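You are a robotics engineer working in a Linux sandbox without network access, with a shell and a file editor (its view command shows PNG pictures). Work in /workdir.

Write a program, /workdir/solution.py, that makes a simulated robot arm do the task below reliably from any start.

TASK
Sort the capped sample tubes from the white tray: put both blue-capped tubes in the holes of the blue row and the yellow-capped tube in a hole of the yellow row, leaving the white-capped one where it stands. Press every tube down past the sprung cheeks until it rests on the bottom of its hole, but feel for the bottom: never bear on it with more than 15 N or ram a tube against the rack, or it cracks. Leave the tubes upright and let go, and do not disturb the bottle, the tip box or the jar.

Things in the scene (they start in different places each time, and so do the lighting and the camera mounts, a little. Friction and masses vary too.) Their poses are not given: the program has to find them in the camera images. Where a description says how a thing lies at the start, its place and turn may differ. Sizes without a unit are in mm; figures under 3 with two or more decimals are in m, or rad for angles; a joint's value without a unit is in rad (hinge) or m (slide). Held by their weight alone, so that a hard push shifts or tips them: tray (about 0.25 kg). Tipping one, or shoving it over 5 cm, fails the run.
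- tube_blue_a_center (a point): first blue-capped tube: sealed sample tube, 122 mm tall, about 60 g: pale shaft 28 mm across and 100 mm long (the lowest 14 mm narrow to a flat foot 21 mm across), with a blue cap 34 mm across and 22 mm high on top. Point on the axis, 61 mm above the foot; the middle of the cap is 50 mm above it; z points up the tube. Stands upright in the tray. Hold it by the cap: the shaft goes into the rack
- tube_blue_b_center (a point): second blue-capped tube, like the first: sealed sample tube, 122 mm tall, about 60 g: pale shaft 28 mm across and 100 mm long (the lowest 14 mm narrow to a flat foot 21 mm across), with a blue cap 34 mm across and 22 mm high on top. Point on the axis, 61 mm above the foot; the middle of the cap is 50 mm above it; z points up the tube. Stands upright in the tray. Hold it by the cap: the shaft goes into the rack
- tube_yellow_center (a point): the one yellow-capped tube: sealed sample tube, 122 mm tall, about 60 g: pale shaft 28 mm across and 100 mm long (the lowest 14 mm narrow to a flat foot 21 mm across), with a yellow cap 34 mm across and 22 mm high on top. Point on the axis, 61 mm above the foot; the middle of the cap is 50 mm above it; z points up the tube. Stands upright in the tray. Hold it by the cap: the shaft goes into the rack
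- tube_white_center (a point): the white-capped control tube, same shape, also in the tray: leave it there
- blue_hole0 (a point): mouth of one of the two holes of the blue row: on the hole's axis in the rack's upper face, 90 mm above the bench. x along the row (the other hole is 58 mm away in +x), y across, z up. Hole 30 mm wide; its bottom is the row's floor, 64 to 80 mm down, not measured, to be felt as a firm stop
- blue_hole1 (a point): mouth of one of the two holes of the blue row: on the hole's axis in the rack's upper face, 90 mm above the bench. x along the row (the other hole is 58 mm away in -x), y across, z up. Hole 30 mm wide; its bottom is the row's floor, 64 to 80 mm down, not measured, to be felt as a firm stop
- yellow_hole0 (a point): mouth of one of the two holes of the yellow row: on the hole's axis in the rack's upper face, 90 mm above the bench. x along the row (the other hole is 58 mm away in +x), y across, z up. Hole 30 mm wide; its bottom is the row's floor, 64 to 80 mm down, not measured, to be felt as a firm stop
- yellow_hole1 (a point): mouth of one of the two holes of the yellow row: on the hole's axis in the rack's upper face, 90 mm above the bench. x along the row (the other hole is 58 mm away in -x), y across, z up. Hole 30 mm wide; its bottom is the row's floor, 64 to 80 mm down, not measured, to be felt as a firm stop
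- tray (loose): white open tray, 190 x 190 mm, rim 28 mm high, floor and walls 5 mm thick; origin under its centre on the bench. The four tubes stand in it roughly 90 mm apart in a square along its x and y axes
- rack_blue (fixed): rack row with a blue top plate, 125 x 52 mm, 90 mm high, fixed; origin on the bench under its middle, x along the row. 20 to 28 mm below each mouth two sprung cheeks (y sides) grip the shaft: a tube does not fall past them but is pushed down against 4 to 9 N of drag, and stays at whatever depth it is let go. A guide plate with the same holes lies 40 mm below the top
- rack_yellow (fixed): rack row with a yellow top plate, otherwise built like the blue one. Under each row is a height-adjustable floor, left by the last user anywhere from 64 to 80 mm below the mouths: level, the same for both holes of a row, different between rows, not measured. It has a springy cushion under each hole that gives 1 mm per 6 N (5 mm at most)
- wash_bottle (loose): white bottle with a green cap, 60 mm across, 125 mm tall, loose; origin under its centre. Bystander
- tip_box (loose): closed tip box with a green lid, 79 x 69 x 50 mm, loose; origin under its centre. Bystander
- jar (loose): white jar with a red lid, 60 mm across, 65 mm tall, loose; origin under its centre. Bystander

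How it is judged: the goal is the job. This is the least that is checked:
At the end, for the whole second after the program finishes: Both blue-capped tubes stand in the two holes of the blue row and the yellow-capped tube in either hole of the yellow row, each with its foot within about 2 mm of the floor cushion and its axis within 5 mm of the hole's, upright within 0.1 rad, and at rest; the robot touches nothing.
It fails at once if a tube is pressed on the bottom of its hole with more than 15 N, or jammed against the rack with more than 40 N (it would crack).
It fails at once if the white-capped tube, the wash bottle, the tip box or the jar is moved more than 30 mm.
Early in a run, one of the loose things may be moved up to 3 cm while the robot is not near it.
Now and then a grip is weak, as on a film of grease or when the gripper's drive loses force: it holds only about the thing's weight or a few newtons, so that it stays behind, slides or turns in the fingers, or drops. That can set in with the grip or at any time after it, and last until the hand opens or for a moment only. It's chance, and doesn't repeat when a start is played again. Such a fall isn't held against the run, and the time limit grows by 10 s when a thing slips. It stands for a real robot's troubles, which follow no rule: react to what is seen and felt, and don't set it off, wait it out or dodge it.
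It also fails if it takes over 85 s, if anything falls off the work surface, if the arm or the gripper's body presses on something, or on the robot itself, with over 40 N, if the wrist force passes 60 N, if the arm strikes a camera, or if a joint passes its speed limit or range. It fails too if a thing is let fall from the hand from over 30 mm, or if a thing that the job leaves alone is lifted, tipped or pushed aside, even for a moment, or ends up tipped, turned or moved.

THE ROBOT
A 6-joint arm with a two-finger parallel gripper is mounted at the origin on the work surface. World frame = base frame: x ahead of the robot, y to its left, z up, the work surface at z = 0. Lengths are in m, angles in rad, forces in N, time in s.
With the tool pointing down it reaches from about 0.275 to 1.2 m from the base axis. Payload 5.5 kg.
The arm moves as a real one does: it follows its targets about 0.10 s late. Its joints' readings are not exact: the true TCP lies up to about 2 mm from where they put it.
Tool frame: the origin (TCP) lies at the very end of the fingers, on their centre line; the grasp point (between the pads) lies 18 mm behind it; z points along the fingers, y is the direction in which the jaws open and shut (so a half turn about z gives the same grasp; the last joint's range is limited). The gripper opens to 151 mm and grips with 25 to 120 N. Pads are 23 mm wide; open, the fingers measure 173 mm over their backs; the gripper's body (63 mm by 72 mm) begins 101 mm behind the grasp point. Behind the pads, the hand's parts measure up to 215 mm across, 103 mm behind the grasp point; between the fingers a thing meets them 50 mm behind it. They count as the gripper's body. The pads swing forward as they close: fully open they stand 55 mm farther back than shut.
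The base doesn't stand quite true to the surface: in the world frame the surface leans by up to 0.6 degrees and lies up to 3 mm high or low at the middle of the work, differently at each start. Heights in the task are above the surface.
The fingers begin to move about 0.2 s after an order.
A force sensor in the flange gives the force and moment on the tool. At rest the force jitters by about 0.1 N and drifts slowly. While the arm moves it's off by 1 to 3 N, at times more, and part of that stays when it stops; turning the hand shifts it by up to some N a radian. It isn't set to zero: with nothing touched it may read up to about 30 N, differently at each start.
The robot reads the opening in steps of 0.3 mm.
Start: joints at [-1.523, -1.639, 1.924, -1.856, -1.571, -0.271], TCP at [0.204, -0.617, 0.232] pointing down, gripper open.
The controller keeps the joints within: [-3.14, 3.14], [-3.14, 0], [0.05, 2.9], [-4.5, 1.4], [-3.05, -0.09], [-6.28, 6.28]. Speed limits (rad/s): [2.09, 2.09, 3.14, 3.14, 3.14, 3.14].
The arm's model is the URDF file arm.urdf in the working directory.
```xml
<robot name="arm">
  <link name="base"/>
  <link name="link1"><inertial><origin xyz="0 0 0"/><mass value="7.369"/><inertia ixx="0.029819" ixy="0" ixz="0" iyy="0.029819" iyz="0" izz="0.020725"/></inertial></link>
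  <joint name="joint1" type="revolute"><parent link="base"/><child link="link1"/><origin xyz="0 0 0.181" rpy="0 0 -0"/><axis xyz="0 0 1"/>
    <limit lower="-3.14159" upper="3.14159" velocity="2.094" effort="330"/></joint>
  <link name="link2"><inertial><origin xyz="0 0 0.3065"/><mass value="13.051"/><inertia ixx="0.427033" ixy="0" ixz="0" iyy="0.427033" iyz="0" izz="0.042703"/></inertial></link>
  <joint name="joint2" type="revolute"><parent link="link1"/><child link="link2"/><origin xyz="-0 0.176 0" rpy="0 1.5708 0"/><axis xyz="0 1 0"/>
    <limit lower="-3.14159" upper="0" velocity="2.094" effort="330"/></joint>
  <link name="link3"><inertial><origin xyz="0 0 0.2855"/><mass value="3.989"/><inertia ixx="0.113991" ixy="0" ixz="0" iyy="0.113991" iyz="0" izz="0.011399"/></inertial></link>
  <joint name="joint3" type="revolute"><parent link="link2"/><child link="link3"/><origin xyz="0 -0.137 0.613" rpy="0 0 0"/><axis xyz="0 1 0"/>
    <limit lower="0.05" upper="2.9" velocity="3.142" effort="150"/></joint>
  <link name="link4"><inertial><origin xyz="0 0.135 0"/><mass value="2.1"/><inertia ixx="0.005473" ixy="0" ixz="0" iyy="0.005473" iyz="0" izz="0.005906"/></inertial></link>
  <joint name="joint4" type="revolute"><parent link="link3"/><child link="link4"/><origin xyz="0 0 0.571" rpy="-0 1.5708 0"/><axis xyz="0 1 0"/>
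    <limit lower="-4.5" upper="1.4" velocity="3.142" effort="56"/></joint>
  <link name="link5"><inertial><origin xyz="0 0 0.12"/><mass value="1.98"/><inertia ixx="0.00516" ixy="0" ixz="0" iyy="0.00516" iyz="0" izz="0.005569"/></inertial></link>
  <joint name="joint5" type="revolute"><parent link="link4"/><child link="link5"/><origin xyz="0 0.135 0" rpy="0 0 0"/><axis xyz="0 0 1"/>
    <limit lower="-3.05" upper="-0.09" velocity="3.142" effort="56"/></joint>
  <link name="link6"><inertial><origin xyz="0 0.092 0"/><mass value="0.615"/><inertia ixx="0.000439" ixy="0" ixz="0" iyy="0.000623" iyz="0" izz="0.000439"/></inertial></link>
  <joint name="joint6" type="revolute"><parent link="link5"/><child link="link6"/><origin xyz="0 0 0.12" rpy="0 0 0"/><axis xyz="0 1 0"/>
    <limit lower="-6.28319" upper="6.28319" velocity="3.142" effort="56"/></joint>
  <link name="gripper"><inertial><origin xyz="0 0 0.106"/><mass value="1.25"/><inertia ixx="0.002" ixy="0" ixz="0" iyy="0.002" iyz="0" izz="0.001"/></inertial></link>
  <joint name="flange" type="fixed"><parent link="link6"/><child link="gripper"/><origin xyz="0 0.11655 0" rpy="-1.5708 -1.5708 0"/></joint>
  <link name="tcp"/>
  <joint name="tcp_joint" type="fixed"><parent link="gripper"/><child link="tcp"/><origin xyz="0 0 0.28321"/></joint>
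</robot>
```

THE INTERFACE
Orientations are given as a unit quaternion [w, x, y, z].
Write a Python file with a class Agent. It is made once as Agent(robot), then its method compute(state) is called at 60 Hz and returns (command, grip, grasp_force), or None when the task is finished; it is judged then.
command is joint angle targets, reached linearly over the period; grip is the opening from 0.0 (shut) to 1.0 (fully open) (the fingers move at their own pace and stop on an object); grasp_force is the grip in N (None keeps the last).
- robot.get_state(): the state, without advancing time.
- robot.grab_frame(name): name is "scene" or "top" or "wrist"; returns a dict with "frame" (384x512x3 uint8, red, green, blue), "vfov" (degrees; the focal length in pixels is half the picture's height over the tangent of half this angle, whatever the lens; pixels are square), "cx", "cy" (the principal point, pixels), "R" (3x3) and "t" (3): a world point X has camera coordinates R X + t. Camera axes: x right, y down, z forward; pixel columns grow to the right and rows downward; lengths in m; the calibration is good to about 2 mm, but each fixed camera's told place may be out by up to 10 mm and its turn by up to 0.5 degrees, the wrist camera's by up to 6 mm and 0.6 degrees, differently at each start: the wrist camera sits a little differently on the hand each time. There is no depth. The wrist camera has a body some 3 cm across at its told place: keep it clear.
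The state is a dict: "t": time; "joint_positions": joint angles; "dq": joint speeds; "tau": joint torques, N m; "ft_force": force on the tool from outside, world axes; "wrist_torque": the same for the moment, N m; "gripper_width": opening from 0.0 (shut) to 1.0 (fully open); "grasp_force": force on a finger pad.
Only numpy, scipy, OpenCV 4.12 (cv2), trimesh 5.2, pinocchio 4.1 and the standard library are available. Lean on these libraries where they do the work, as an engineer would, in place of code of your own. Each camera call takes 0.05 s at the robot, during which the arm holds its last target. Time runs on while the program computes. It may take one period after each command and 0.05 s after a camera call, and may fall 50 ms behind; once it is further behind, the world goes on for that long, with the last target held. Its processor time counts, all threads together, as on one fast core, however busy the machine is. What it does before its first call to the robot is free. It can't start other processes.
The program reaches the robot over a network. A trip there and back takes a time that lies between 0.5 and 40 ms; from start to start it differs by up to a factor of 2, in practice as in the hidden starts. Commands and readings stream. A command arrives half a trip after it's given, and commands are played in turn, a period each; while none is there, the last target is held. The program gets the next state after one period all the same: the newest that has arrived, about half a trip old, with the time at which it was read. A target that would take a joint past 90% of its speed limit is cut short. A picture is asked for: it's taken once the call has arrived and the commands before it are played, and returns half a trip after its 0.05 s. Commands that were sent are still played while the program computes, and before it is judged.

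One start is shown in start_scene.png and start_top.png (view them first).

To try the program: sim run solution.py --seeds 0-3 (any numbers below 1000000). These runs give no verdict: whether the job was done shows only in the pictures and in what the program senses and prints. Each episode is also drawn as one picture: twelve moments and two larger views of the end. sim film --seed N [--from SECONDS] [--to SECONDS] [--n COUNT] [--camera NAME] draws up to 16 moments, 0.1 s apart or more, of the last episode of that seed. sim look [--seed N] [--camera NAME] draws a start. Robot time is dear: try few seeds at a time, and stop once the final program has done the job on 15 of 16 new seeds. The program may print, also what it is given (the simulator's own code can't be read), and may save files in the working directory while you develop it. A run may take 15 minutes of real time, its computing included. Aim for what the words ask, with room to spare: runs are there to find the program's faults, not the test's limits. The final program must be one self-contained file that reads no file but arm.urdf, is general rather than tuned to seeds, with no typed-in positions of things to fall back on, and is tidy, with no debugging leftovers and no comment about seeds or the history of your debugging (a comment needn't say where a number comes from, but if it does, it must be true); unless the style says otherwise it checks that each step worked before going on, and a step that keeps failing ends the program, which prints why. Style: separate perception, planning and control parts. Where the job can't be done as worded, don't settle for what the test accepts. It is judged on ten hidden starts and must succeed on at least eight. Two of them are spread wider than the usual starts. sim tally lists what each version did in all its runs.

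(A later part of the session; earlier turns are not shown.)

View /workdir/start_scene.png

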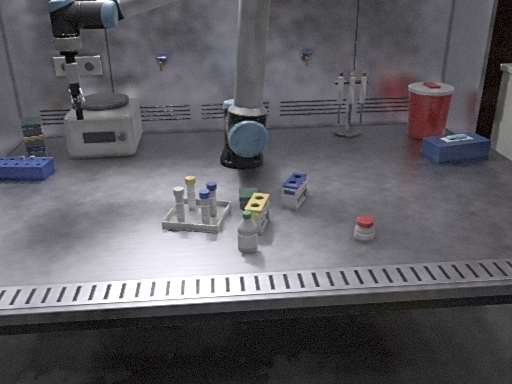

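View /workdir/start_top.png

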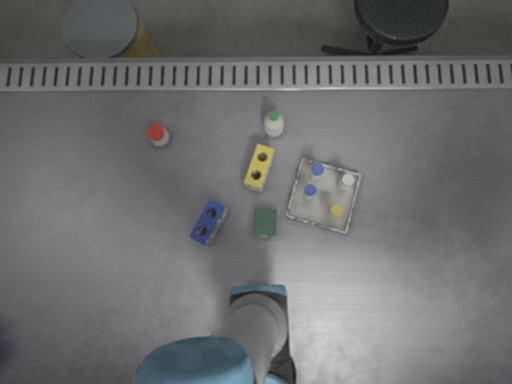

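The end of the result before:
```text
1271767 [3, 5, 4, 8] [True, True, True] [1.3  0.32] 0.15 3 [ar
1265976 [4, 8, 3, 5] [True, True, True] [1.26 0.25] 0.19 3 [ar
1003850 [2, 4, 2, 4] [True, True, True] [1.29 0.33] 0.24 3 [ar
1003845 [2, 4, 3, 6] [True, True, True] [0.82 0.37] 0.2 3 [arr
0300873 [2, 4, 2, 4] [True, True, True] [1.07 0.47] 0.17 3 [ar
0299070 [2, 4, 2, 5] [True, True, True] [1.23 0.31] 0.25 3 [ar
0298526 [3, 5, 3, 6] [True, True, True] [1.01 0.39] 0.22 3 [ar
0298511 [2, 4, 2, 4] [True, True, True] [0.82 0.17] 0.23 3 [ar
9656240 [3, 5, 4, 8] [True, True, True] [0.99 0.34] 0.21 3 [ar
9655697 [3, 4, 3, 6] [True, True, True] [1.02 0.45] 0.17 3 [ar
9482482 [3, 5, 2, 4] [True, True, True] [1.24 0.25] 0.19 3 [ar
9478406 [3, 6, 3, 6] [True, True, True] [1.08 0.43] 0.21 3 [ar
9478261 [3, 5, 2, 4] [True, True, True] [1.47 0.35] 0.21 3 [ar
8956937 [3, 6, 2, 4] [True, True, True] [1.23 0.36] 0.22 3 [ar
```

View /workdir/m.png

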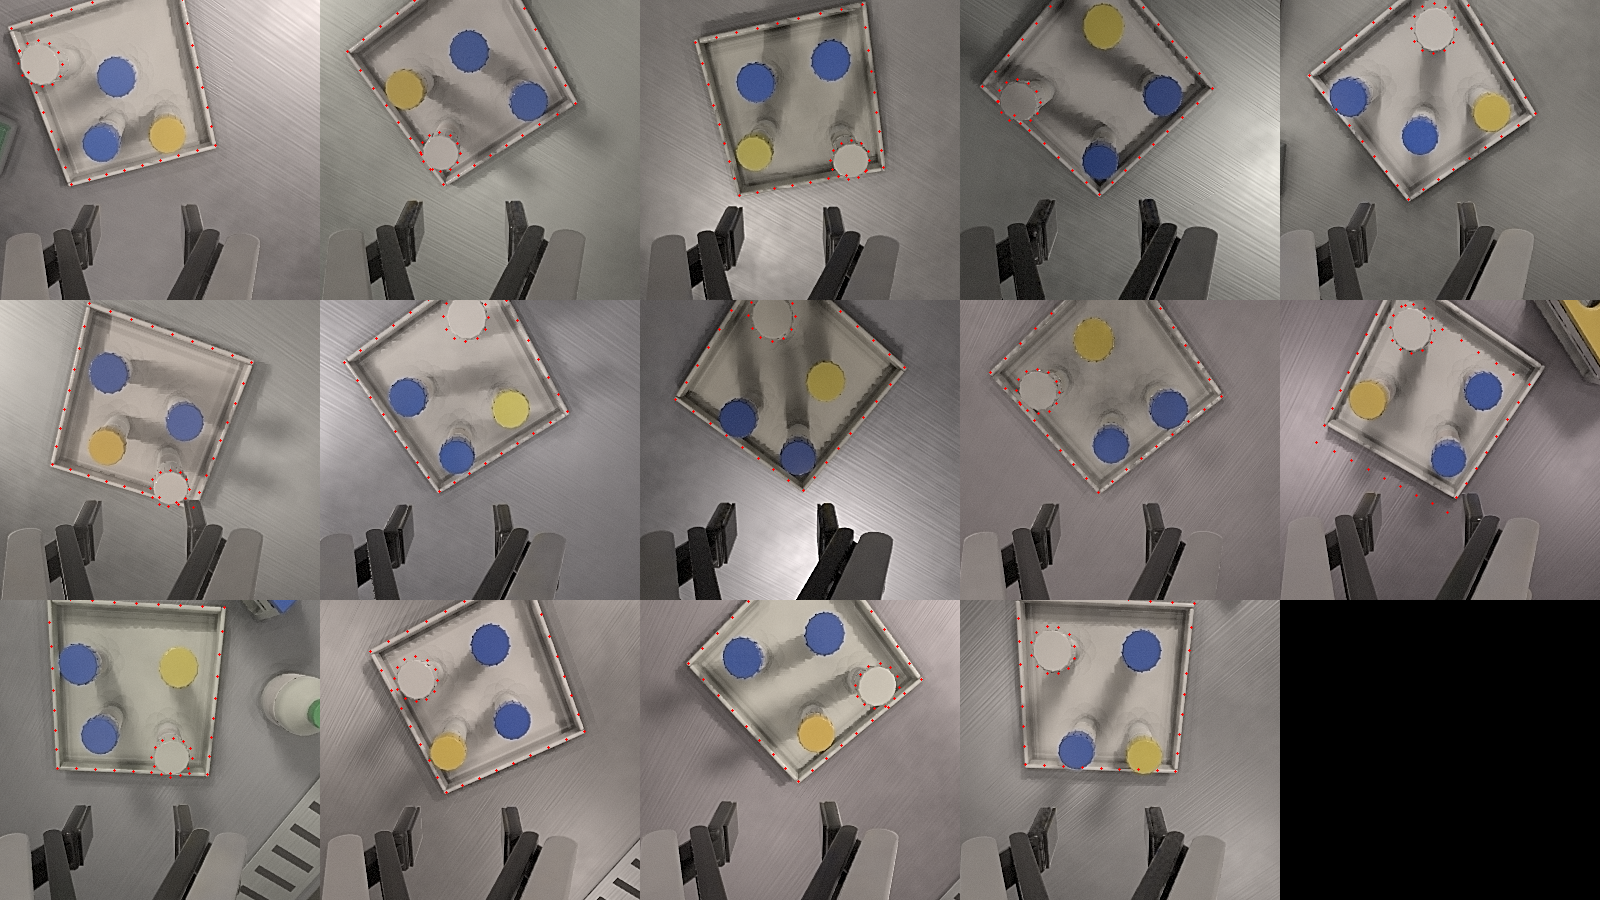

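```bash
cd /workdir; sed -i '/self.dbg/d' solution.py; sed -n 1,60p solution.py; echo ...; sed -n '/^class Perception/,/^class Kinematics/p' solution.py
```

```bash
cd /workdir; sed -n '/^class Arm/,$p' solution.py
```

```text
"""Sort capped sample tubes from a tray into two rack rows, feeling for the bottom of each hole.

Perception  finds the things, calibrates the wrist camera on the racks and watches the tube in the fingers.
Planner     chooses hand poses and carrying heights that keep clear of everything known.
Arm         moves and feels.
Agent       strings the steps together, checks each of them and recovers from slips and drops.
"""
from collections import deque
from dataclasses import dataclass, field
from itertools import combinations, product

import cv2
import numpy as np
import pinocchio as pin
from scipy.ndimage import gaussian_filter1d
from scipy.optimize import least_squares

cv2.setNumThreads(1)

DT = 1 / 60
UP = np.array([0.0, 0.0, 1.0])

# Sizes of the things, m.
TUBE_LENGTH, SHAFT_RADIUS, FOOT_RADIUS = 0.122, 0.014, 0.0105
CAP_RADIUS, CAP_HEIGHT = 0.017, 0.022
CAP_SEEN_RADIUS = 0.0165  # between the ribs
CAP_ABOVE_FOOT = 0.111  # middle of the cap
TRAY_SIZE, TRAY_RIM, TRAY_WALL = 0.190, 0.028, 0.005
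RACK_SIZE, RACK_HEIGHT, PLATE_THICKNESS = (0.125, 0.052), 0.090, 0.008
HOLE_RADIUS, HOLE_PITCH = 0.015, 0.058
CHEEK_DEPTH = 0.032  # of the foot of a tube that rests on the cheeks
GUIDE_DEPTH = 0.040
FLOOR_DEPTHS = (0.064, 0.080)
DEPTH_MARGIN = 0.005

# The hand.
MAX_OPENING, WIDE_OPENING, OPENING, NARROW_OPENING = 0.151, 0.064, 0.052, 0.046
GRIP_FORCE, FIRM_GRIP_FORCE = 40.0, 80.0
GRASP_DEPTH = 0.020  # from the middle of the cap to the TCP
NEAREST_REACH = 0.30

# Feeling for the bottom.
FEEL_DEPTH = 0.055  # from here on, which leaves room to learn the drag before the highest floor
FEEL_SPEED = 0.006
FLOOR_RISE = 3.5  # N over the cheeks' drag
PRESS_LIMIT = 13.0  # N, drag included

COLOUR_LEVELS = (0.14, 0.095, 0.06)  # least saturation of a patch; the lower ones are for glare
TRIES = 6


class Setback(Exception):
    """A step did not work; it may be tried again."""


class NoRoom(Setback):
    """The hand cannot get at a tube; taking the others away first may help."""


class Failure(Exception):
...
class Perception:
    """Finds the things in the pictures and keeps what is known of them."""

    def __init__(self, robot):
        self.robot = robot
        self.correction = np.zeros(7)  # of the wrist camera, shared by all its views
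        self.racks, self.tubes = {}, []
        self.white = self.tray = None
        self.bystanders = {}  # by their heights
        self.plate_outlines = []

    def look(self, camera="wrist"):
        return View(self.robot.grab_frame(camera), self.correction if camera == "wrist" else np.zeros(7))

    @property
    def bench(self):
        return np.mean([rack.centre[2] for rack in self.racks.values()]) - RACK_HEIGHT

    def ground(self, point):
        """The height of the bench or the tray's floor under a point."""
        local = (point - self.tray[:3, 3]) @ self.tray[:3, :3]
        return self.bench + TRAY_WALL * (np.abs(local[:2]).max() < TRAY_SIZE / 2)

    def obstacles(self, skip=None):
        """Points on the surfaces of the known things."""
        clouds = [cylinder(tube.foot, tube.axis, TUBE_LENGTH, CAP_RADIUS, 9, 10)
                  for tube in self.tubes + [self.white] if tube is not skip and not tube.lost]
        clouds += [b.top + b.outline - UP * drop for b in self.bystanders.values()
                   for drop in np.arange(0, b.top[2] - self.bench, 0.018)]
        rim = apply(self.tray, edges(rectangle(TRAY_SIZE - TRAY_WALL, TRAY_SIZE - TRAY_WALL), 16))
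        clouds += [rim + UP * TRAY_RIM, rim + UP * TRAY_RIM / 2]
        clouds += [edges(rack.corners(depth), 12) for rack in self.racks.values() for depth in np.linspace(0, 0.08, 6)]
        return np.vstack(clouds)

    def survey(self):
        """Rough places of everything from the overhead camera."""
        view = self.look("top")
        for colour in ("blue", "yellow"):
            plates = view.patches(colour, RACK_HEIGHT, RACK_SIZE, 0.022)
            if not plates:
                raise Setback(f"the overhead camera does not show the {colour} row")
            self.racks[colour] = Rack(colour, plates[0].centre, plates[0].yaw)
        self.find_tubes(view)
        self.note_bystanders(view)

    def find_tubes(self, view):
        """The two blue caps and the yellow one, which stand close together."""
        level = self.bench + TRAY_WALL + CAP_ABOVE_FOOT
        blue, yellow = ([p.centre for p in view.patches(colour, level, (0.036, 0.034), 0.014)] for colour in ("blue", "yellow"))
        for (a, b), c in product(combinations(blue, 2), yellow):
            if np.ptp([a, b, c], axis=0).max() < TRAY_SIZE:
                self.tubes = [Tube("blue", a), Tube("blue", b), Tube("yellow", c)]
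                return
        raise Setback(f"{len(blue)} blue and {len(yellow)} yellow caps are seen, not two and one in a tray")

    def note_bystanders(self, view):
        """The bottle, the tip box and the jar, by the colour and size of their lids."""
        round_body = cylinder(np.zeros(3), UP, 0.0, 0.030, 1, 20)
        for colour, height, lid, outline in (("green", 0.125, (0.028, 0.027), round_body),
                                             ("green", 0.050, (0.079, 0.069), edges(rectangle(0.079, 0.069), 8)),
                                             ("red", 0.065, (0.055, 0.052), round_body)):
            for patch in view.patches(colour, self.bench + height, lid, 0.013)[:1]:
                self.bystanders[height] = Bystander(patch.centre, outline @ about_z(patch.yaw).T)

    def fit_tray(self, view):
        """Find the tray round the tubes: its rim shows brighter than what lies on either side of it."""
        image = view.brightness()
        loops = [edges(rectangle(side, side), 6) + UP * TRAY_RIM for side in TRAY_SIZE - TRAY_WALL + np.array([0, -0.015, 0.015])]
        tray = pose(np.r_[np.mean([tube.cap[:2] for tube in self.tubes], axis=0), self.bench], np.eye(3))
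        for shifts, turns in ((square_grid(0.052, 0.004), np.arange(0, 90, 3)), (square_grid(0.004, 0.001), np.arange(-3, 4))):
            best = []
            for turn in np.radians(turns):
                turned = pose(tray[:3, 3], about_z(turn) @ tray[:3, :3])
                rim, inner, outer = (sample_at(image, view.project(apply(turned, loop) + shifts[:, None])) for loop in loops)
                contrast = (np.tanh((rim - inner) / 0.15) + np.tanh((rim - outer) / 0.15)).mean(1)
                best.append((contrast.max(), shifted(turned, shifts[contrast.argmax()])))
            tray = max(best, key=lambda b: b[0])[1]
        self.tray = tray

    def find_white(self, view):
        """The white cap: a plain, sharp-edged and mostly bright disc at the caps' height in the tray."""
        caps = np.array([tube.cap for tube in self.tubes])
        tops = apply(self.tray, square_grid(0.075, 0.0015))
        tops[:, 2] = caps[:, 2].mean() + CAP_HEIGHT / 2
        tops = tops[np.linalg.norm(tops[:, None] - caps, axis=2).min(1) > 0.04]
        image = view.brightness()
        core, inner, outer = (sample_at(image, view.project(tops[:, None] + cylinder(np.zeros(3), UP, 0.0, radius, 1, 24)))
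                              for radius in CAP_SEEN_RADIUS + np.array([-0.003, -0.0013, 0.0003]))
        sharpness = np.tanh((np.abs(inner - outer) - np.abs(core - inner)) / 0.04)
        merit = (sharpness + 0.5 * np.tanh((core - outer) / 0.06)).mean(1) - 3 * core.std(1)
        self.white = Tube("white", tops[merit.argmax()] - UP * CAP_HEIGHT / 2)

    def note_plates(self):
        """Take a wrist picture and keep the outlines of the plates that show whole in it."""
        view = self.look()
        for rack in self.racks.values():
            for level in COLOUR_LEVELS:
                outlines = view.outlines(rack.colour, level)
                shells = [(points, view.footprint(points, RACK_HEIGHT)) for points, is_hole in outlines if not is_hole]
                shells = [(points, patch) for points, patch in shells
                          if patch.misfit(RACK_SIZE) < 0.009 and np.linalg.norm(patch.centre - rack.centre) < 0.05]
                if shells:
                    break
            else:
                continue
            shell, patch = shells[0]
            self.plate_outlines.append((view, rack.colour, shell[::4], None))
            mouths = view.project(np.array([rack.mouth(0), rack.mouth(1)]) + patch.centre - rack.centre)
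            for points, is_hole in outlines:
                off = np.linalg.norm(mouths - points.mean(0), axis=1)
                if is_hole and off.min() < 12:
                    self.plate_outlines.append((view, rack.colour, points[::3], int(off.argmin())))

    def calibrate(self):
        """Fit the racks and the wrist camera's mounting together to the kept outlines."""
        outlines, rough = self.plate_outlines, self.racks

        def adopt(x):
            self.correction[:] = x[:7]
            return {colour: Rack(colour, p[:3], p[3]) for colour, p in zip(rough, x[7:].reshape(-1, 4))}

        def residuals(x):
            racks = adopt(x)
            return np.concatenate([plate_misfit(view, racks[c], points, hole) for view, c, points, hole in outlines])

        start = [0.0] * 7
        for colour, rack in rough.items():
            middles = [view.footprint(points, RACK_HEIGHT).centre
                       for view, c, points, hole in outlines if c == colour and hole is None]
            if len(middles) < 2:
                raise Setback(f"the wrist camera did not see the {colour} row twice")
            start += [*np.median(middles, axis=0), rack.yaw]
        spread = [0.003] * 3 + [0.005] * 3 + [0.02] + [0.02, 0.02, 0.003, 0.1] * 2
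        x = robust_fit(residuals, np.array(start), np.array(spread), (3.0, 0.5))
        error = np.median(np.abs(residuals(x)))
        if error > 0.6:
            self.correction[:], self.plate_outlines = 0, []
            raise Setback(f"the rows fit their pictures badly ({error:.1f} px)")
        self.racks = adopt(x)
        overhead_error = np.mean([self.racks[c].centre - rough[c].centre for c in rough], axis=0)
        for point in [tube.cap for tube in self.tubes] + [b.top for b in self.bystanders.values()]:
            point += overhead_error

    def cap_outline(self, view, tube, reach, level):
        """The cap-sized outline nearest to where the tube's cap should show, within `reach` of there."""
        rack = self.racks[tube.colour]
        known = [np.r_[rack.corners(), rack.corners(RACK_HEIGHT if tube.lost else 0.02)]]
        if tube.lost:
            known += [cap_body(t.cap, t.axis) for t in self.tubes if t.colour == tube.colour and not t.lost]
        scale, expected, best = view.scale(tube.cap), view.project(tube.cap), None
        for points, is_hole in view.outlines(tube.colour, level, ignore=known):
            centre, radius = enclosing_circle(points)
            off = np.linalg.norm(centre - expected) / scale
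            plump = cv2.contourArea(points.astype(np.float32)) > radius ** 2
            if (not is_hole and plump and 0.6 < radius / scale / CAP_RADIUS < 1.8 and off < reach
                    and within_work(view.at_height(centre, tube.cap[2]))):
                best, reach = points, off
        return best

    def sight_standing(self, view, tube):
        """Refine the place of a standing tube; False if it is not seen standing near there."""
        for level in COLOUR_LEVELS:
            points = self.cap_outline(view, tube, 0.045, level)
            if points is None:
                continue
            start = view.at_height(enclosing_circle(points)[0], tube.cap[2])
            earlier = tube.sightings if np.linalg.norm(start - tube.cap) < 0.004 else []
            sightings = earlier + [(view, points[::2])]
            cap = robust_fit(lambda x: cap_misfit(sightings, x, UP), start, np.array([0.01, 0.01, 0.001]), (1.5, 0.5))
            if np.mean(np.abs(cap_misfit(sightings[-1:], cap, UP)) < 1.2) > 0.5:
                tube.cap, tube.sightings = cap, sightings[:1]
                return True
        return False

    def sight_stray(self, view, tube, reach):
        """Look for a lost tube's cap; returns the sighting, or None."""
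        for level in COLOUR_LEVELS[:2]:
            points = self.cap_outline(view, tube, reach, level)
            if points is not None:
                tube.cap = view.at_height(enclosing_circle(points)[0], tube.cap[2])
                return view, points
        return None

    def fit_stray(self, tube, sightings):
        """The pose of a tube that may lie any way, from its cap and shaft in several pictures."""
        crosses = [pin.skew(unit(view.rays(enclosing_circle(points)[0]))) for view, points in sightings]
        eyes = np.concatenate([cross @ view.eye for cross, (view, _) in zip(crosses, sightings)])
        cap = np.linalg.lstsq(np.vstack(crosses), eyes, rcond=None)[0]
        ground = self.ground(cap)
        if abs(cap[2] - ground - CAP_ABOVE_FOOT) < 0.007 and self.settle_cap(tube, sightings, cap, UP):
            return
        steepest = np.arcsin(np.clip((cap[2] - self.bench - 0.005) / CAP_ABOVE_FOOT, 0, 1))
        coarse = product(np.radians(np.arange(0, 360, 4)), np.arange(steepest, -0.7, -0.06))
        axes = np.array([direction(*angles) for angles in coarse])
        evidence = sum(shaft_evidence(view, cap, axes) for view, _ in sightings) / len(sightings)
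        likely = np.argsort(-evidence)[:40]
        misfit = [np.minimum(np.abs(cap_misfit(sightings, cap, axes[i])), 3).mean() for i in likely]
        axis = axes[likely[np.argmax(evidence[likely] - misfit)]]
        if not self.settle_cap(tube, sightings, cap, axis):
            raise Setback("the fallen tube's pictures do not agree")
        yaw, pitch = azimuth(axis), np.arcsin(axis[2])
        # A cap or a foot that is about as low as it can be lies on the ground.
        lying = self.ground(tube.cap) + CAP_SEEN_RADIUS
        cap_level = lying if tube.cap[2] < lying + 0.005 else tube.cap[2]
        resting = np.arcsin(np.clip((cap_level - self.ground(tube.foot) - SHAFT_RADIUS) / 0.097, -1, 1))
        propped = pitch < resting - 0.12 and tube.gap(self.obstacles(tube)) < 0.008
        pitch = pitch if propped else resting
        axes = np.array([direction(yaw + turn, pitch) for turn in np.radians(np.arange(-6, 6.1, 0.5))])
        tube.axis = axes[np.argmax(sum(shaft_evidence(view, tube.cap, axes) for view, _ in sightings))]

    @staticmethod
    def settle_cap(tube, sightings, cap, axis):
        """Fit the cap's place for a given axis, and adopt both if the pictures agree with them."""
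        cap = robust_fit(lambda x: cap_misfit(sightings, x, axis), cap, np.full(3, 0.01), (2.0, 0.7))
        if np.mean(np.abs(cap_misfit(sightings, cap, axis)) < 1.5) < 0.5:
            return False
        tube.cap, tube.axis, tube.sightings = cap, axis, []
        return True

    def note_knocked_over(self, view):
        """Mark as lost the standing tubes that should be in plain view and are not."""
        for tube in self.tubes:
            u, v = view.project(tube.cap)
            if tube.hole is None and tube.upright and 20 < u < 492 and 20 < v < 220 and not self.cap_shows(view, tube):
                tube.lost = True

    @staticmethod
    def cap_shows(view, tube):
        """Whether the picture has the cap's colour where an upright tube's cap should be, and no empty hole."""
        core = cylinder(tube.cap + UP * CAP_HEIGHT / 2, -UP, CAP_HEIGHT / 2, CAP_RADIUS / 2, rings=3)
        return np.mean(sample_at(view.saturation(tube.colour), view.project(core)[None]) > 0.1) > 0.8


# ------------------------------------------------------------------ planning

class Kinematics:
```

```text
class Arm:
    """Motion, grip and touch. The actions are generators that yield once per control period."""

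    def __init__(self, kinematics):
        self.kinematics = kinematics
        self.state = self.q = self.target = None
        self.width, self.squeeze = MAX_OPENING, GRIP_FORCE
        self.gripping = False
        self.last_held = None  # the hand's pose when it last held something
        self.forces = deque(maxlen=30)
        self.zero = np.zeros(3)
        self.sinking = 0.0

    def update(self, state):
        self.state = state
        self.forces.append(np.array(state["ft_force"]))
        if self.q is None:
            self.q = np.array(state["joint_positions"])
            self.target = self.hand
        if self.holding and state["grasp_force"] > 0.5:
            self.last_held = self.hand
        if self.holding and self.grip_is_weak:
            self.squeeze = FIRM_GRIP_FORCE

    def orders(self):
        return self.q, self.width / MAX_OPENING, self.squeeze

    @property
    def hand(self):
        return self.kinematics.forward(np.array(self.state["joint_positions"]))

    @property
    def opening(self):
        return self.state["gripper_width"] * MAX_OPENING

    @property
    def holding(self):
        return self.gripping and self.opening > 0.02

    @property
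    def grip_is_weak(self):
        return self.state["grasp_force"] < 0.75 * GRIP_FORCE

    def check_holding(self):
        if self.gripping and not self.holding:
            raise Setback("it has left the fingers")

    def force(self, count=3):
        return np.mean(list(self.forces)[-count:], axis=0) - self.zero

    def command(self, T):
        self.q, self.target = self.kinematics.inverse(T, self.q), T

    def wait(self, seconds):
        self.sinking = 0.0
        for _ in range(round(seconds / DT)):
            yield

    def settle(self):
        """Wait until the arm has caught up with its target."""
        for _ in range(40):
            yield from self.wait(DT)
            if np.abs(self.q - self.state["joint_positions"]).max() < 2e-4:
                return

    def tare(self):
        yield from self.wait(0.15)
        self.zero = self.zero + self.force(7)

    def move(self, goal, accel=2.0, guard=None):
        """Move smoothly to `goal`; break off if the force changes by more than `guard`."""
        way, joints = self.kinematics.line(self.q, goal)
        duration = self.kinematics.duration(joints, np.linalg.norm((goal - self.target)[:3, 3]), accel)
        before = self.force()
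        for u in np.linspace(0, 1, int(duration / DT) + 2)[1:]:
            self.command(way(smooth_step(u)))
            yield from self.wait(DT)
            if guard and np.linalg.norm(self.force() - before) > guard:
                self.command(self.hand)
                yield from self.rise(0.01)
                raise Setback("the hand met something on its way")

    def rise(self, height, accel=2.0):
        yield from self.move(shifted(self.target, UP * height), accel)

    def travel(self, goal, height, accel=2.0):
        """Go to `goal`, crossing over at no less than `height`."""
        if self.target[2, 3] < height - 0.001:
            yield from self.rise(height - self.target[2, 3], accel)
        yield from self.move(shifted(goal, UP * max(height - goal[2, 3], 0.0)), accel)
        if goal[2, 3] < height - 0.001:
            yield from self.move(goal, accel)

    def await_opening(self):
        for _ in range(120):
            yield from self.wait(DT)
            if abs(self.opening - self.width) < 0.004:
                return
        raise Failure("the fingers do not follow their orders")

    def release(self, width=OPENING):
        self.gripping, self.width, self.squeeze = False, width, GRIP_FORCE
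        yield from self.await_opening()

    def close(self):
        """Shut the fingers on a tube."""
        self.width = 0.0
        yield from self.wait(0.3)
        widths = deque(maxlen=8)
        for _ in range(60):
            widths.append(self.opening)
            if len(widths) == widths.maxlen and np.ptp(widths) < 0.0004:
                break
            yield
        if not 0.022 < self.opening < 0.04:
            raise Setback(f"the fingers closed to {self.opening * 1000:.0f} mm, not on the tube")
        self.gripping, self.last_held = True, self.hand

    def sink(self, speed):
        """One period's step down, giving way to side forces."""
        self.check_holding()
        self.sinking = min(speed, self.sinking + 0.2 * DT)
        side = self.force()[:2]
        give = np.clip(0.0006 * np.sign(side) * np.maximum(np.abs(side) - 1.0, 0), -0.005, 0.005)
        self.command(shifted(self.target, np.r_[give, -self.sinking] * DT))
        yield

    def push(self, z, speed, limit):
        """Go down to the height z; True if an upward force of `limit` stopped the hand first."""
        while self.target[2, 3] > z:
            if self.force(2)[2] > limit:
                self.command(shifted(self.target, UP * (self.hand[2, 3] - self.target[2, 3])))
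                self.sinking = 0.0
                return True
            yield from self.sink(min(speed, FEEL_SPEED + np.sqrt(0.3 * (self.target[2, 3] - z))))
        return False

    def slide(self, shift, speed, load):
        """Move sideways by `shift` while bearing down with about `load`."""
        count = int(np.linalg.norm(shift) / speed / DT) + 12
        lowest = self.target[2, 3] - 0.005
        for share in np.diff(smooth_step(np.linspace(0, 1, count))):
            force = self.force()
            if np.linalg.norm(force) > 4 * load:
                return
            climb = np.clip(0.0005 * (force[2] - load), -0.003 * (self.target[2, 3] > lowest), 0.006)
            self.command(shifted(self.target, shift * share + UP * climb * DT))
            yield from self.wait(DT)

    def feel_floor(self, z):
        """Creep down until the force rises over the steady drag and stays there; False if z comes first."""
        drags = []
        while self.target[2, 3] > z:
            force = self.force()[2]
            drags.append(force)
            drag = np.median(drags[10:-10]) if len(drags) > 26 else np.inf
            if force > min(drag + FLOOR_RISE, PRESS_LIMIT):
                yield from self.wait(0.2)
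                load = self.force(5)[2]
                if load > min(drag + FLOOR_RISE / 2, PRESS_LIMIT - 2):
                    return True
            yield from self.sink(FEEL_SPEED)
        return False


# ------------------------------------------------------------------- the job

class Agent:
    def __init__(self, robot):
        self.kinematics = Kinematics()
        self.arm = Arm(self.kinematics)
        self.scene = Perception(robot)
        self.planner = Planner(self.scene, self.kinematics)
        self.hold, self.gauge = Hold(), None
        self.view = None  # the latest picture of the held tube
        self.steps = self.job()

    def compute(self, state):
        self.arm.update(state)
        try:
            next(self.steps)
        except StopIteration:
            return None
        except (Failure, Setback) as reason:
            self.say(f"giving up: {reason}")
            return None
        return self.arm.orders()

    def say(self, text):
        print(f"{self.arm.state['t']:5.1f} s: {text}")

    def job(self):
        for step in (self.survey, self.measure_racks, self.measure_tray):
            yield from self.persist(step)
        waiting = deque(self.scene.tubes)
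        while waiting:
            tube = waiting[0]
            try:
                yield from self.sort(tube)
                waiting.popleft()
            except Setback as reason:
                tube.setbacks += 1
                self.say(f"{tube.colour} tube: {reason}")
                yield from self.let_go(tube)
                if tube.setbacks > TRIES:
                    raise Failure(f"the {tube.colour} tube could not be seated: {reason}") from reason
                if isinstance(reason, NoRoom):
                    waiting.rotate(-1)
        self.say("all three tubes are seated")

    def persist(self, step):
        for _ in range(TRIES):
            try:
                return (yield from step())
            except Setback as reason:
                self.say(str(reason))
        raise Failure(f"{step.__name__} keeps failing")

    # Finding things

    def survey(self):
        yield from self.arm.wait(0.05)
        self.scene.survey()

    def go_look(self, point, yaw, distance, tilt=0.0):
        goal = self.planner.viewpoint(point, yaw, distance, tilt)
        yield from self.arm.travel(goal, self.planner.safe_height(), 3.0)
        yield from self.arm.settle()

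    def measure_racks(self):
        """See the racks with the hand turned and tilted, which also shows how the camera sits on it."""
        first, second = sorted(self.scene.racks.values(), key=lambda rack: rack.centre[1])
        yaw = heading(self.arm.target)
        for rack, turn, distance, tilt in ((first, 0.0, 0.14, 0.0), (second, 1.2, 0.11, 0.3),
                                           (second, 2.5, 0.08, 0.0), (first, 3.2, 0.08, 0.0)):
            yield from self.go_look(rack.centre, yaw + turn, distance, tilt)
            self.scene.note_plates()
        self.scene.calibrate()

    def measure_tray(self):
        scene = self.scene
        middle = np.mean([tube.cap for tube in scene.tubes], axis=0)
        yaw = heading(self.arm.target) - 1.4
        yield from self.go_look(middle + 0.03 * direction(yaw), yaw, 0.13)
        view = scene.look()
        scene.find_tubes(view)
        for tube in scene.tubes:
            if not scene.sight_standing(view, tube):
                raise Setback(f"the wrist camera does not show a {tube.colour} tube standing in the tray")
        scene.fit_tray(view)
        scene.find_white(view)
        scene.note_bystanders(view)

    def find(self, tube):
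        """Search the bench for a tube that has got away."""
        arm, scene = self.arm, self.scene
        guess = np.r_[tube.cap[:2], scene.bench + 0.03]
        yield from arm.rise(max(self.planner.safe_height() - arm.target[2, 3], 0.0), 3.0)
        arm.width = MAX_OPENING  # out of the picture
        yaw = self.kinematics.easy_yaw(arm.q, guess)
        for offset, turn in ((0.0, 0.0), (0.0, 1.6), (0.2, 1.6), (-0.2, 1.6)):
            tube.cap = guess + [0.0, offset, 0.0]
            yield from self.go_look(tube.cap - 0.05 * direction(yaw + turn), yaw + turn, 0.32)
            view = scene.look()
            scene.note_bystanders(view)
            scene.note_knocked_over(view)
            if scene.sight_stray(view, tube, 0.6):
                break
        else:
            tube.cap = guess
            raise Setback("it is nowhere to be seen")
        yield from self.inspect(tube)

    def inspect(self, tube):
        """Take a close look from three sides at a tube that has got away."""
        arm, scene = self.arm, self.scene
        arm.width = MAX_OPENING
        sightings, yaw = [], heading(arm.target) + (tube.setbacks > 2)
        for offset in ((0.05, 0.06), (0.05, -0.06), (-0.02, 0.0)):
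            point = np.r_[tube.cap[:2], scene.bench] + about_z(yaw) @ [*offset, 0.0]
            yield from self.go_look(point, yaw, 0.19)
            view = scene.look()
            scene.note_knocked_over(view)
            sighting = scene.sight_stray(view, tube, 0.08)
            sightings += [sighting] if sighting else []
        if len(sightings) < 2:
            raise Setback("its cap is hidden from the camera")
        scene.note_bystanders(sightings[-1][0])
        scene.fit_stray(tube, sightings)
        tube.lost = False
        self.say(f"found the {tube.colour} tube {'standing' if tube.upright else 'fallen over'}")

    # Handling a tube

    def sort(self, tube):
        if tube.lost:
            yield from self.find(tube)
        if not tube.upright:
            yield from self.stand_up(tube)
        if tube.hole is None:
            yield from self.pick(tube)
            yield from self.insert(tube)
        else:
            yield from self.grip_in_hole(tube)
        yield from self.seat(tube)

    def hover(self, tube, yaw, opening=OPENING):
        """Bring the open hand over the cap of an upright tube."""
        self.arm.width = opening
        yield from self.arm.travel(Hold().placing(tube.foot + UP * 0.07, yaw), self.planner.safe_height(), 3.0)
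        yield from self.arm.await_opening()
        yield from self.arm.settle()

    def grip(self, tube):
        self.hold = Hold()
        yield from self.arm.close()
        self.view = self.scene.look()
        self.gauge = HoldGauge(tube.colour, self.view, self.arm.hand)

    def check_hold(self, tube, with_tilt=False):
        """Measure how the tube now sits in the fingers; True if it has not moved there since the last time."""
        arm, before = self.arm, self.hold
        yield from arm.settle()
        arm.check_holding()
        self.view = self.scene.look()
        slide = self.gauge.slide(self.view, arm.hand, before.slide)
        self.hold = self.gauge.hold(self.view, arm.hand, slide) if with_tilt else Hold(slide, before.tilt)
        return abs(self.hold.slide - before.slide) < 0.003 and abs(self.hold.tilt - before.tilt) < 0.03

    def sight_at_rest(self, tube):
        """Measure where a tube stands; one that has been handled is watched until it stops rocking."""
        seen = deque(maxlen=3 if tube.setbacks else 1)
        for _ in range(20):
            if not self.scene.sight_standing(self.scene.look(), tube):
                tube.lost = True
                raise Setback("it is not standing where it was")
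            seen.append(tube.cap)
            if len(seen) == seen.maxlen and np.ptp(seen, axis=0)[:2].max() < 0.001:
                return
            tube.sightings = []
            yield from self.arm.wait(0.05)
        raise Setback("it does not come to rest")

    def pick(self, tube):
        """Take a standing tube by its cap and lift it a little to see that it comes along."""
        arm = self.arm
        yield from self.hover(tube, self.planner.grasp_yaw(tube, arm.q))
        yield from self.sight_at_rest(tube)
        grasp = Hold().placing(tube.foot, heading(arm.target))
        if np.linalg.norm((grasp - arm.target)[:2, 3]) > 0.003:
            yield from arm.move(shifted(grasp, UP * 0.06))
        yield from arm.move(grasp, 1.0, guard=12.0)
        try:
            yield from self.grip(tube)
            if find_rim(self.view, tube.colour, tube.cap, 0.008) is None:
                raise Setback("its cap does not sit right between the fingers")
            yield from arm.rise(0.008, 0.4)
            if not (yield from self.check_hold(tube)) or arm.grip_is_weak:
                raise Setback("the grip is weak")
        except Setback:
            arm.gripping = False
            yield from arm.tare()
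            yield from arm.push(grasp[2, 3], 0.012, 3.0)
            yield from arm.release()
            tube.cap, tube.sightings = apply(grasp, Hold().cap), []
            raise

    def depth(self, tube):
        """How far below the mouth of its row the held tube's foot is to be."""
        return self.scene.racks[tube.colour].centre[2] - apply(self.arm.target, self.hold.foot)[2]

    def level(self, tube, depth):
        """The TCP height that puts the held tube's foot at that depth."""
        return self.arm.target[2, 3] + self.depth(tube) - depth

    def free_hole(self, tube):
        taken = [t.hole for t in self.scene.tubes if t.colour == tube.colour and t is not tube]
        return next(hole for hole in (0, 1) if hole not in taken)

    def note_in_hole(self, tube, depth):
        tube.cap = self.scene.racks[tube.colour].mouth(tube.hole) + UP * (CAP_ABOVE_FOOT - depth)

    def insert(self, tube):
        """Carry the tube to its row and lead it down a hole as far as the cheeks."""
        arm, hole = self.arm, self.free_hole(tube)
        mouth = self.scene.racks[tube.colour].mouth(hole)
        yaw = self.planner.insertion_yaw(tube, hole, arm.q)
        height = self.planner.safe_height() + self.hold.foot[2]
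        yield from arm.travel(self.hold.placing(mouth + UP * 0.03, yaw), height, 1.5)
        unmoved = yield from self.check_hold(tube, with_tilt=True)
        if not unmoved:
            self.say(f"{tube.colour} tube has slid {self.hold.slide * 1000:.0f} mm and turned {self.hold.tilt:.2f} rad")
        # A tube can only turn about the jaws' axis, so a missed hole is sought at right angles to that.
        for miss in (0.0, 0.006, -0.006, 0.012, -0.012):
            if miss or not unmoved:
                yield from arm.move(self.hold.placing(mouth + direction(yaw) * miss + UP * max(-self.depth(tube), 0), yaw), 0.3)
                yield from arm.settle()
            if (yield from self.enter(tube, -0.004 if unmoved else -0.010)):
                break
            self.say(f"{tube.colour} tube met the rack")
            yield from self.check_hold(tube)
            if self.depth(tube) > CHEEK_DEPTH - 0.008:  # it had slid down to the cheeks
                break
            yield from arm.rise(max(self.depth(tube), 0.0) + 0.004, 0.3)
        else:
            raise Setback("its foot does not find the hole")
        tube.hole = hole
        # The shaft now passes through the mouth, so the cap's offset from there tells how the tube leans.
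        offset = apply(arm.target, self.hold.cap) - mouth
        lean = offset @ direction(yaw) / offset[2]
        if abs(lean) > 0.03:
            foot = mouth - UP * self.depth(tube)
            self.hold.tilt -= lean
            yield from arm.move(self.hold.placing(foot, yaw), 0.1)
        yield from arm.push(self.level(tube, CHEEK_DEPTH), 0.025, 8.0)
        yield from self.check_hold(tube)
        if abs(self.hold.slide) > 0.008 or abs(self.hold.tilt) > 0.03:
            raise Setback("it needs a fresh grip")

    def enter(self, tube, slow_from):
        """Lower the tube's foot into the mouth, slowly where it might land on the plate; False if it is stopped."""
        yield from self.arm.tare()
        for depth, speed, limit in ((slow_from, 0.04, 4.0), (0.003, 0.008, 3.0), (0.016, 0.018, 7.0)):
            if (yield from self.arm.push(self.level(tube, depth), speed, limit)):
                return False
        return True

    def grip_in_hole(self, tube):
        """Take a fresh grip on a tube in its hole.

        Above the guide plate it can lean along the row, so there the jaws close along the row and right it.
        """
        arm, rack = self.arm, self.scene.racks[tube.colour]
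        yaw, depth = heading(arm.target), rack.centre[2] - tube.foot[2]
        if depth < GUIDE_DEPTH + 0.004:
            easy = self.kinematics.easy_yaw(arm.q, tube.cap)
            yaw = min(rack.yaw + np.pi / 2, rack.yaw - np.pi / 2, key=lambda y: abs(wrap(y - easy)))
            yield from self.hover(tube, yaw, WIDE_OPENING)
            yield from arm.move(Hold().placing(tube.foot + UP * 0.04, yaw))
        grasp = Hold().placing(tube.foot, yaw)
        yield from arm.move(shifted(grasp, UP * max(arm.target[2, 3] - grasp[2, 3], 0.0)), 0.5, guard=8.0)
        yield from arm.settle()
        yield from arm.tare()
        if (yield from arm.push(grasp[2, 3], 0.03, 3.0)):
            yield from arm.rise(0.01)
            raise Setback("the fingers landed on its cap")
        try:
            yield from self.grip(tube)
        except Setback:
            tube.hole, tube.lost = None, True
            raise
        if depth > FEEL_DEPTH:
            yield from arm.rise(0.009, 0.1)  # a run-up, to feel the drag before the floor

    def seat(self, tube):
        """Press the tube past the cheeks onto the floor of its hole, let go, and see that it stays."""
        arm = self.arm
        if (yield from arm.push(self.level(tube, GUIDE_DEPTH + 0.008), 0.02, PRESS_LIMIT)):
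            raise Setback("it sticks in the hole")
        if not (yield from self.check_hold(tube)):
            raise Setback("it slides in the fingers")
        if tube.setbacks:
            self.check_depth(tube)
        if (yield from arm.push(self.level(tube, FEEL_DEPTH), 0.02, PRESS_LIMIT)):
            raise Setback("it sticks in the hole")
        felt = yield from arm.feel_floor(self.level(tube, FLOOR_DEPTHS[1] + DEPTH_MARGIN))
        load = arm.force(5)[2]
        yield from arm.rise(0.0006)
        if not (yield from self.check_hold(tube)):
            raise Setback("it slides in the fingers")
        if not felt:
            self.hold.slide -= 0.008
            raise Setback("no floor was felt, so it must sit deeper in the fingers than thought")
        depth = self.depth(tube)
        if depth < FLOOR_DEPTHS[0] - DEPTH_MARGIN:
            raise Setback("it stops short of any floor")
        self.note_in_hole(tube, depth)
        yield from arm.release(NARROW_OPENING)
        yield from arm.rise(0.05)
        yield from arm.settle()
        if not self.scene.cap_shows(self.scene.look(), tube) and not tube.felt_floor:
            tube.felt_floor = True  # if a second press finds the floor too, that outweighs the picture
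            raise Setback("it is not seen to stay down")
        self.say(f"{tube.colour} tube seated {depth * 1000:.0f} mm down, pressed with {load:.0f} N")

    def check_depth(self, tube):
        """See that a tube that the guide plate has righted is as deep as it is thought to be."""
        self.note_in_hole(tube, self.depth(tube))
        rise = find_rim(self.view, tube.colour, tube.cap, 0.018)
        if rise is not None and not -0.005 < rise < 0.008 and self.depth(tube) < FEEL_DEPTH:
            self.hold.slide -= rise
            raise Setback("it is not as deep as thought")

    def drag_clear(self, tube):
        """Slide a fallen tube out of a tight place with the tips of the shut fingers."""
        arm = self.arm
        plan = self.planner.drag(tube, arm.q)
        if plan is None:
            raise NoRoom("there is no room to take hold of it")
        touch, shift = plan
        tube.lost = True
        arm.width = 0.0
        yield from arm.move(shifted(touch, UP * (arm.target[2, 3] - touch[2, 3])), 3.0)
        yield from arm.await_opening()
        yield from arm.move(shifted(touch, UP * 0.02), 2.0, guard=15.0)
        yield from arm.settle()
        yield from arm.tare()
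        if (yield from arm.push(touch[2, 3] + 0.006, 0.03, 2.0)) or (yield from arm.push(touch[2, 3] - 0.007, 0.008, 2.0)):
            yield from arm.slide(shift, 0.06, 4.0)
            tube.cap = tube.cap + shift
        yield from arm.rise(self.planner.safe_height() - arm.target[2, 3])
        yield from self.inspect(tube)

    def stand_up(self, tube):
        """Take a fallen tube and stand it on a bare place of the bench."""
        arm = self.arm
        for _ in range(3):
            plan = self.planner.stand_up(tube, arm.q)
            if plan is not None:
                break
            yield from self.drag_clear(tube)
        else:
            raise NoRoom("it cannot be got out into the open")
        tube.lost = True
        grasp, arm.width, self.hold, standing = plan
        above = self.planner.raised(grasp, self.hold)
        yield from arm.move(above, 3.0)
        yield from arm.await_opening()
        yield from arm.move(shifted(grasp, UP * 0.045), 2.0, guard=15.0)
        yield from arm.settle()
        yield from arm.tare()
        touched = yield from arm.push(grasp[2, 3] + 0.005, 0.04, 5.0)
        if touched or (yield from arm.push(grasp[2, 3], 0.01, 5.0)):
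            if arm.target[2, 3] > grasp[2, 3] + 0.008:
                raise Setback("the fingers met something beside it")
            yield from arm.rise(0.003)
        self.hold.slide += (arm.target[2, 3] - grasp[2, 3]) * -grasp[2, 2]
        yield from arm.close()
        yield from arm.move(above, 1.5)
        yield from self.set_down(tube, standing)

    def set_down(self, tube, standing):
        """Stand the held tube on the bench with the hand at `standing`, and let go."""
        arm = self.arm
        for goal in (self.planner.raised(standing, self.hold), shifted(standing, UP * 0.025)):
            arm.check_holding()
            yield from arm.move(goal, 1.5)
        yield from arm.settle()
        yield from arm.tare()
        if not (yield from arm.push(standing[2, 3] + 0.008, 0.04, 3.0)):
            yield from arm.push(standing[2, 3] - 0.012, 0.01, 2.5)
        yield from arm.settle()
        arm.check_holding()
        tube.cap = np.r_[apply(arm.hand, self.hold.cap)[:2], self.scene.bench + CAP_ABOVE_FOOT]
        tube.axis, tube.sightings, tube.lost = UP.copy(), [], False
        yield from arm.release()
        yield from arm.move(shifted(arm.target, -0.045 * arm.target[:3, 2]), 1.5)

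    def let_go(self, tube):
        """After a setback, leave the tube somewhere safe, or note where it was lost."""
        arm = self.arm
        if arm.holding and tube.hole is None:
            yield from arm.move(self.planner.raised(arm.target, self.hold), 1.5)
            standing = self.planner.set_down(tube, self.hold, arm.q)
            if standing is None:
                raise Failure("there is no bare place to stand the tube")
            try:
                yield from self.set_down(tube, standing)
                return
            except Setback as reason:
                self.say(f"{tube.colour} tube: {reason}")
        if arm.holding:
            self.note_in_hole(tube, max(self.depth(tube), CHEEK_DEPTH))
        elif arm.gripping:
            hole = self.free_hole(tube) if tube.hole is None else tube.hole
            mouth = self.scene.racks[tube.colour].mouth(hole)
            tube.cap, tube.axis = apply(arm.last_held, self.hold.cap), UP.copy()
            tube.lost = np.linalg.norm((tube.cap - mouth)[:2]) > 0.015
            if not tube.lost:
                tube.hole = hole
                self.note_in_hole(tube, CHEEK_DEPTH)
        yield from arm.release()
```

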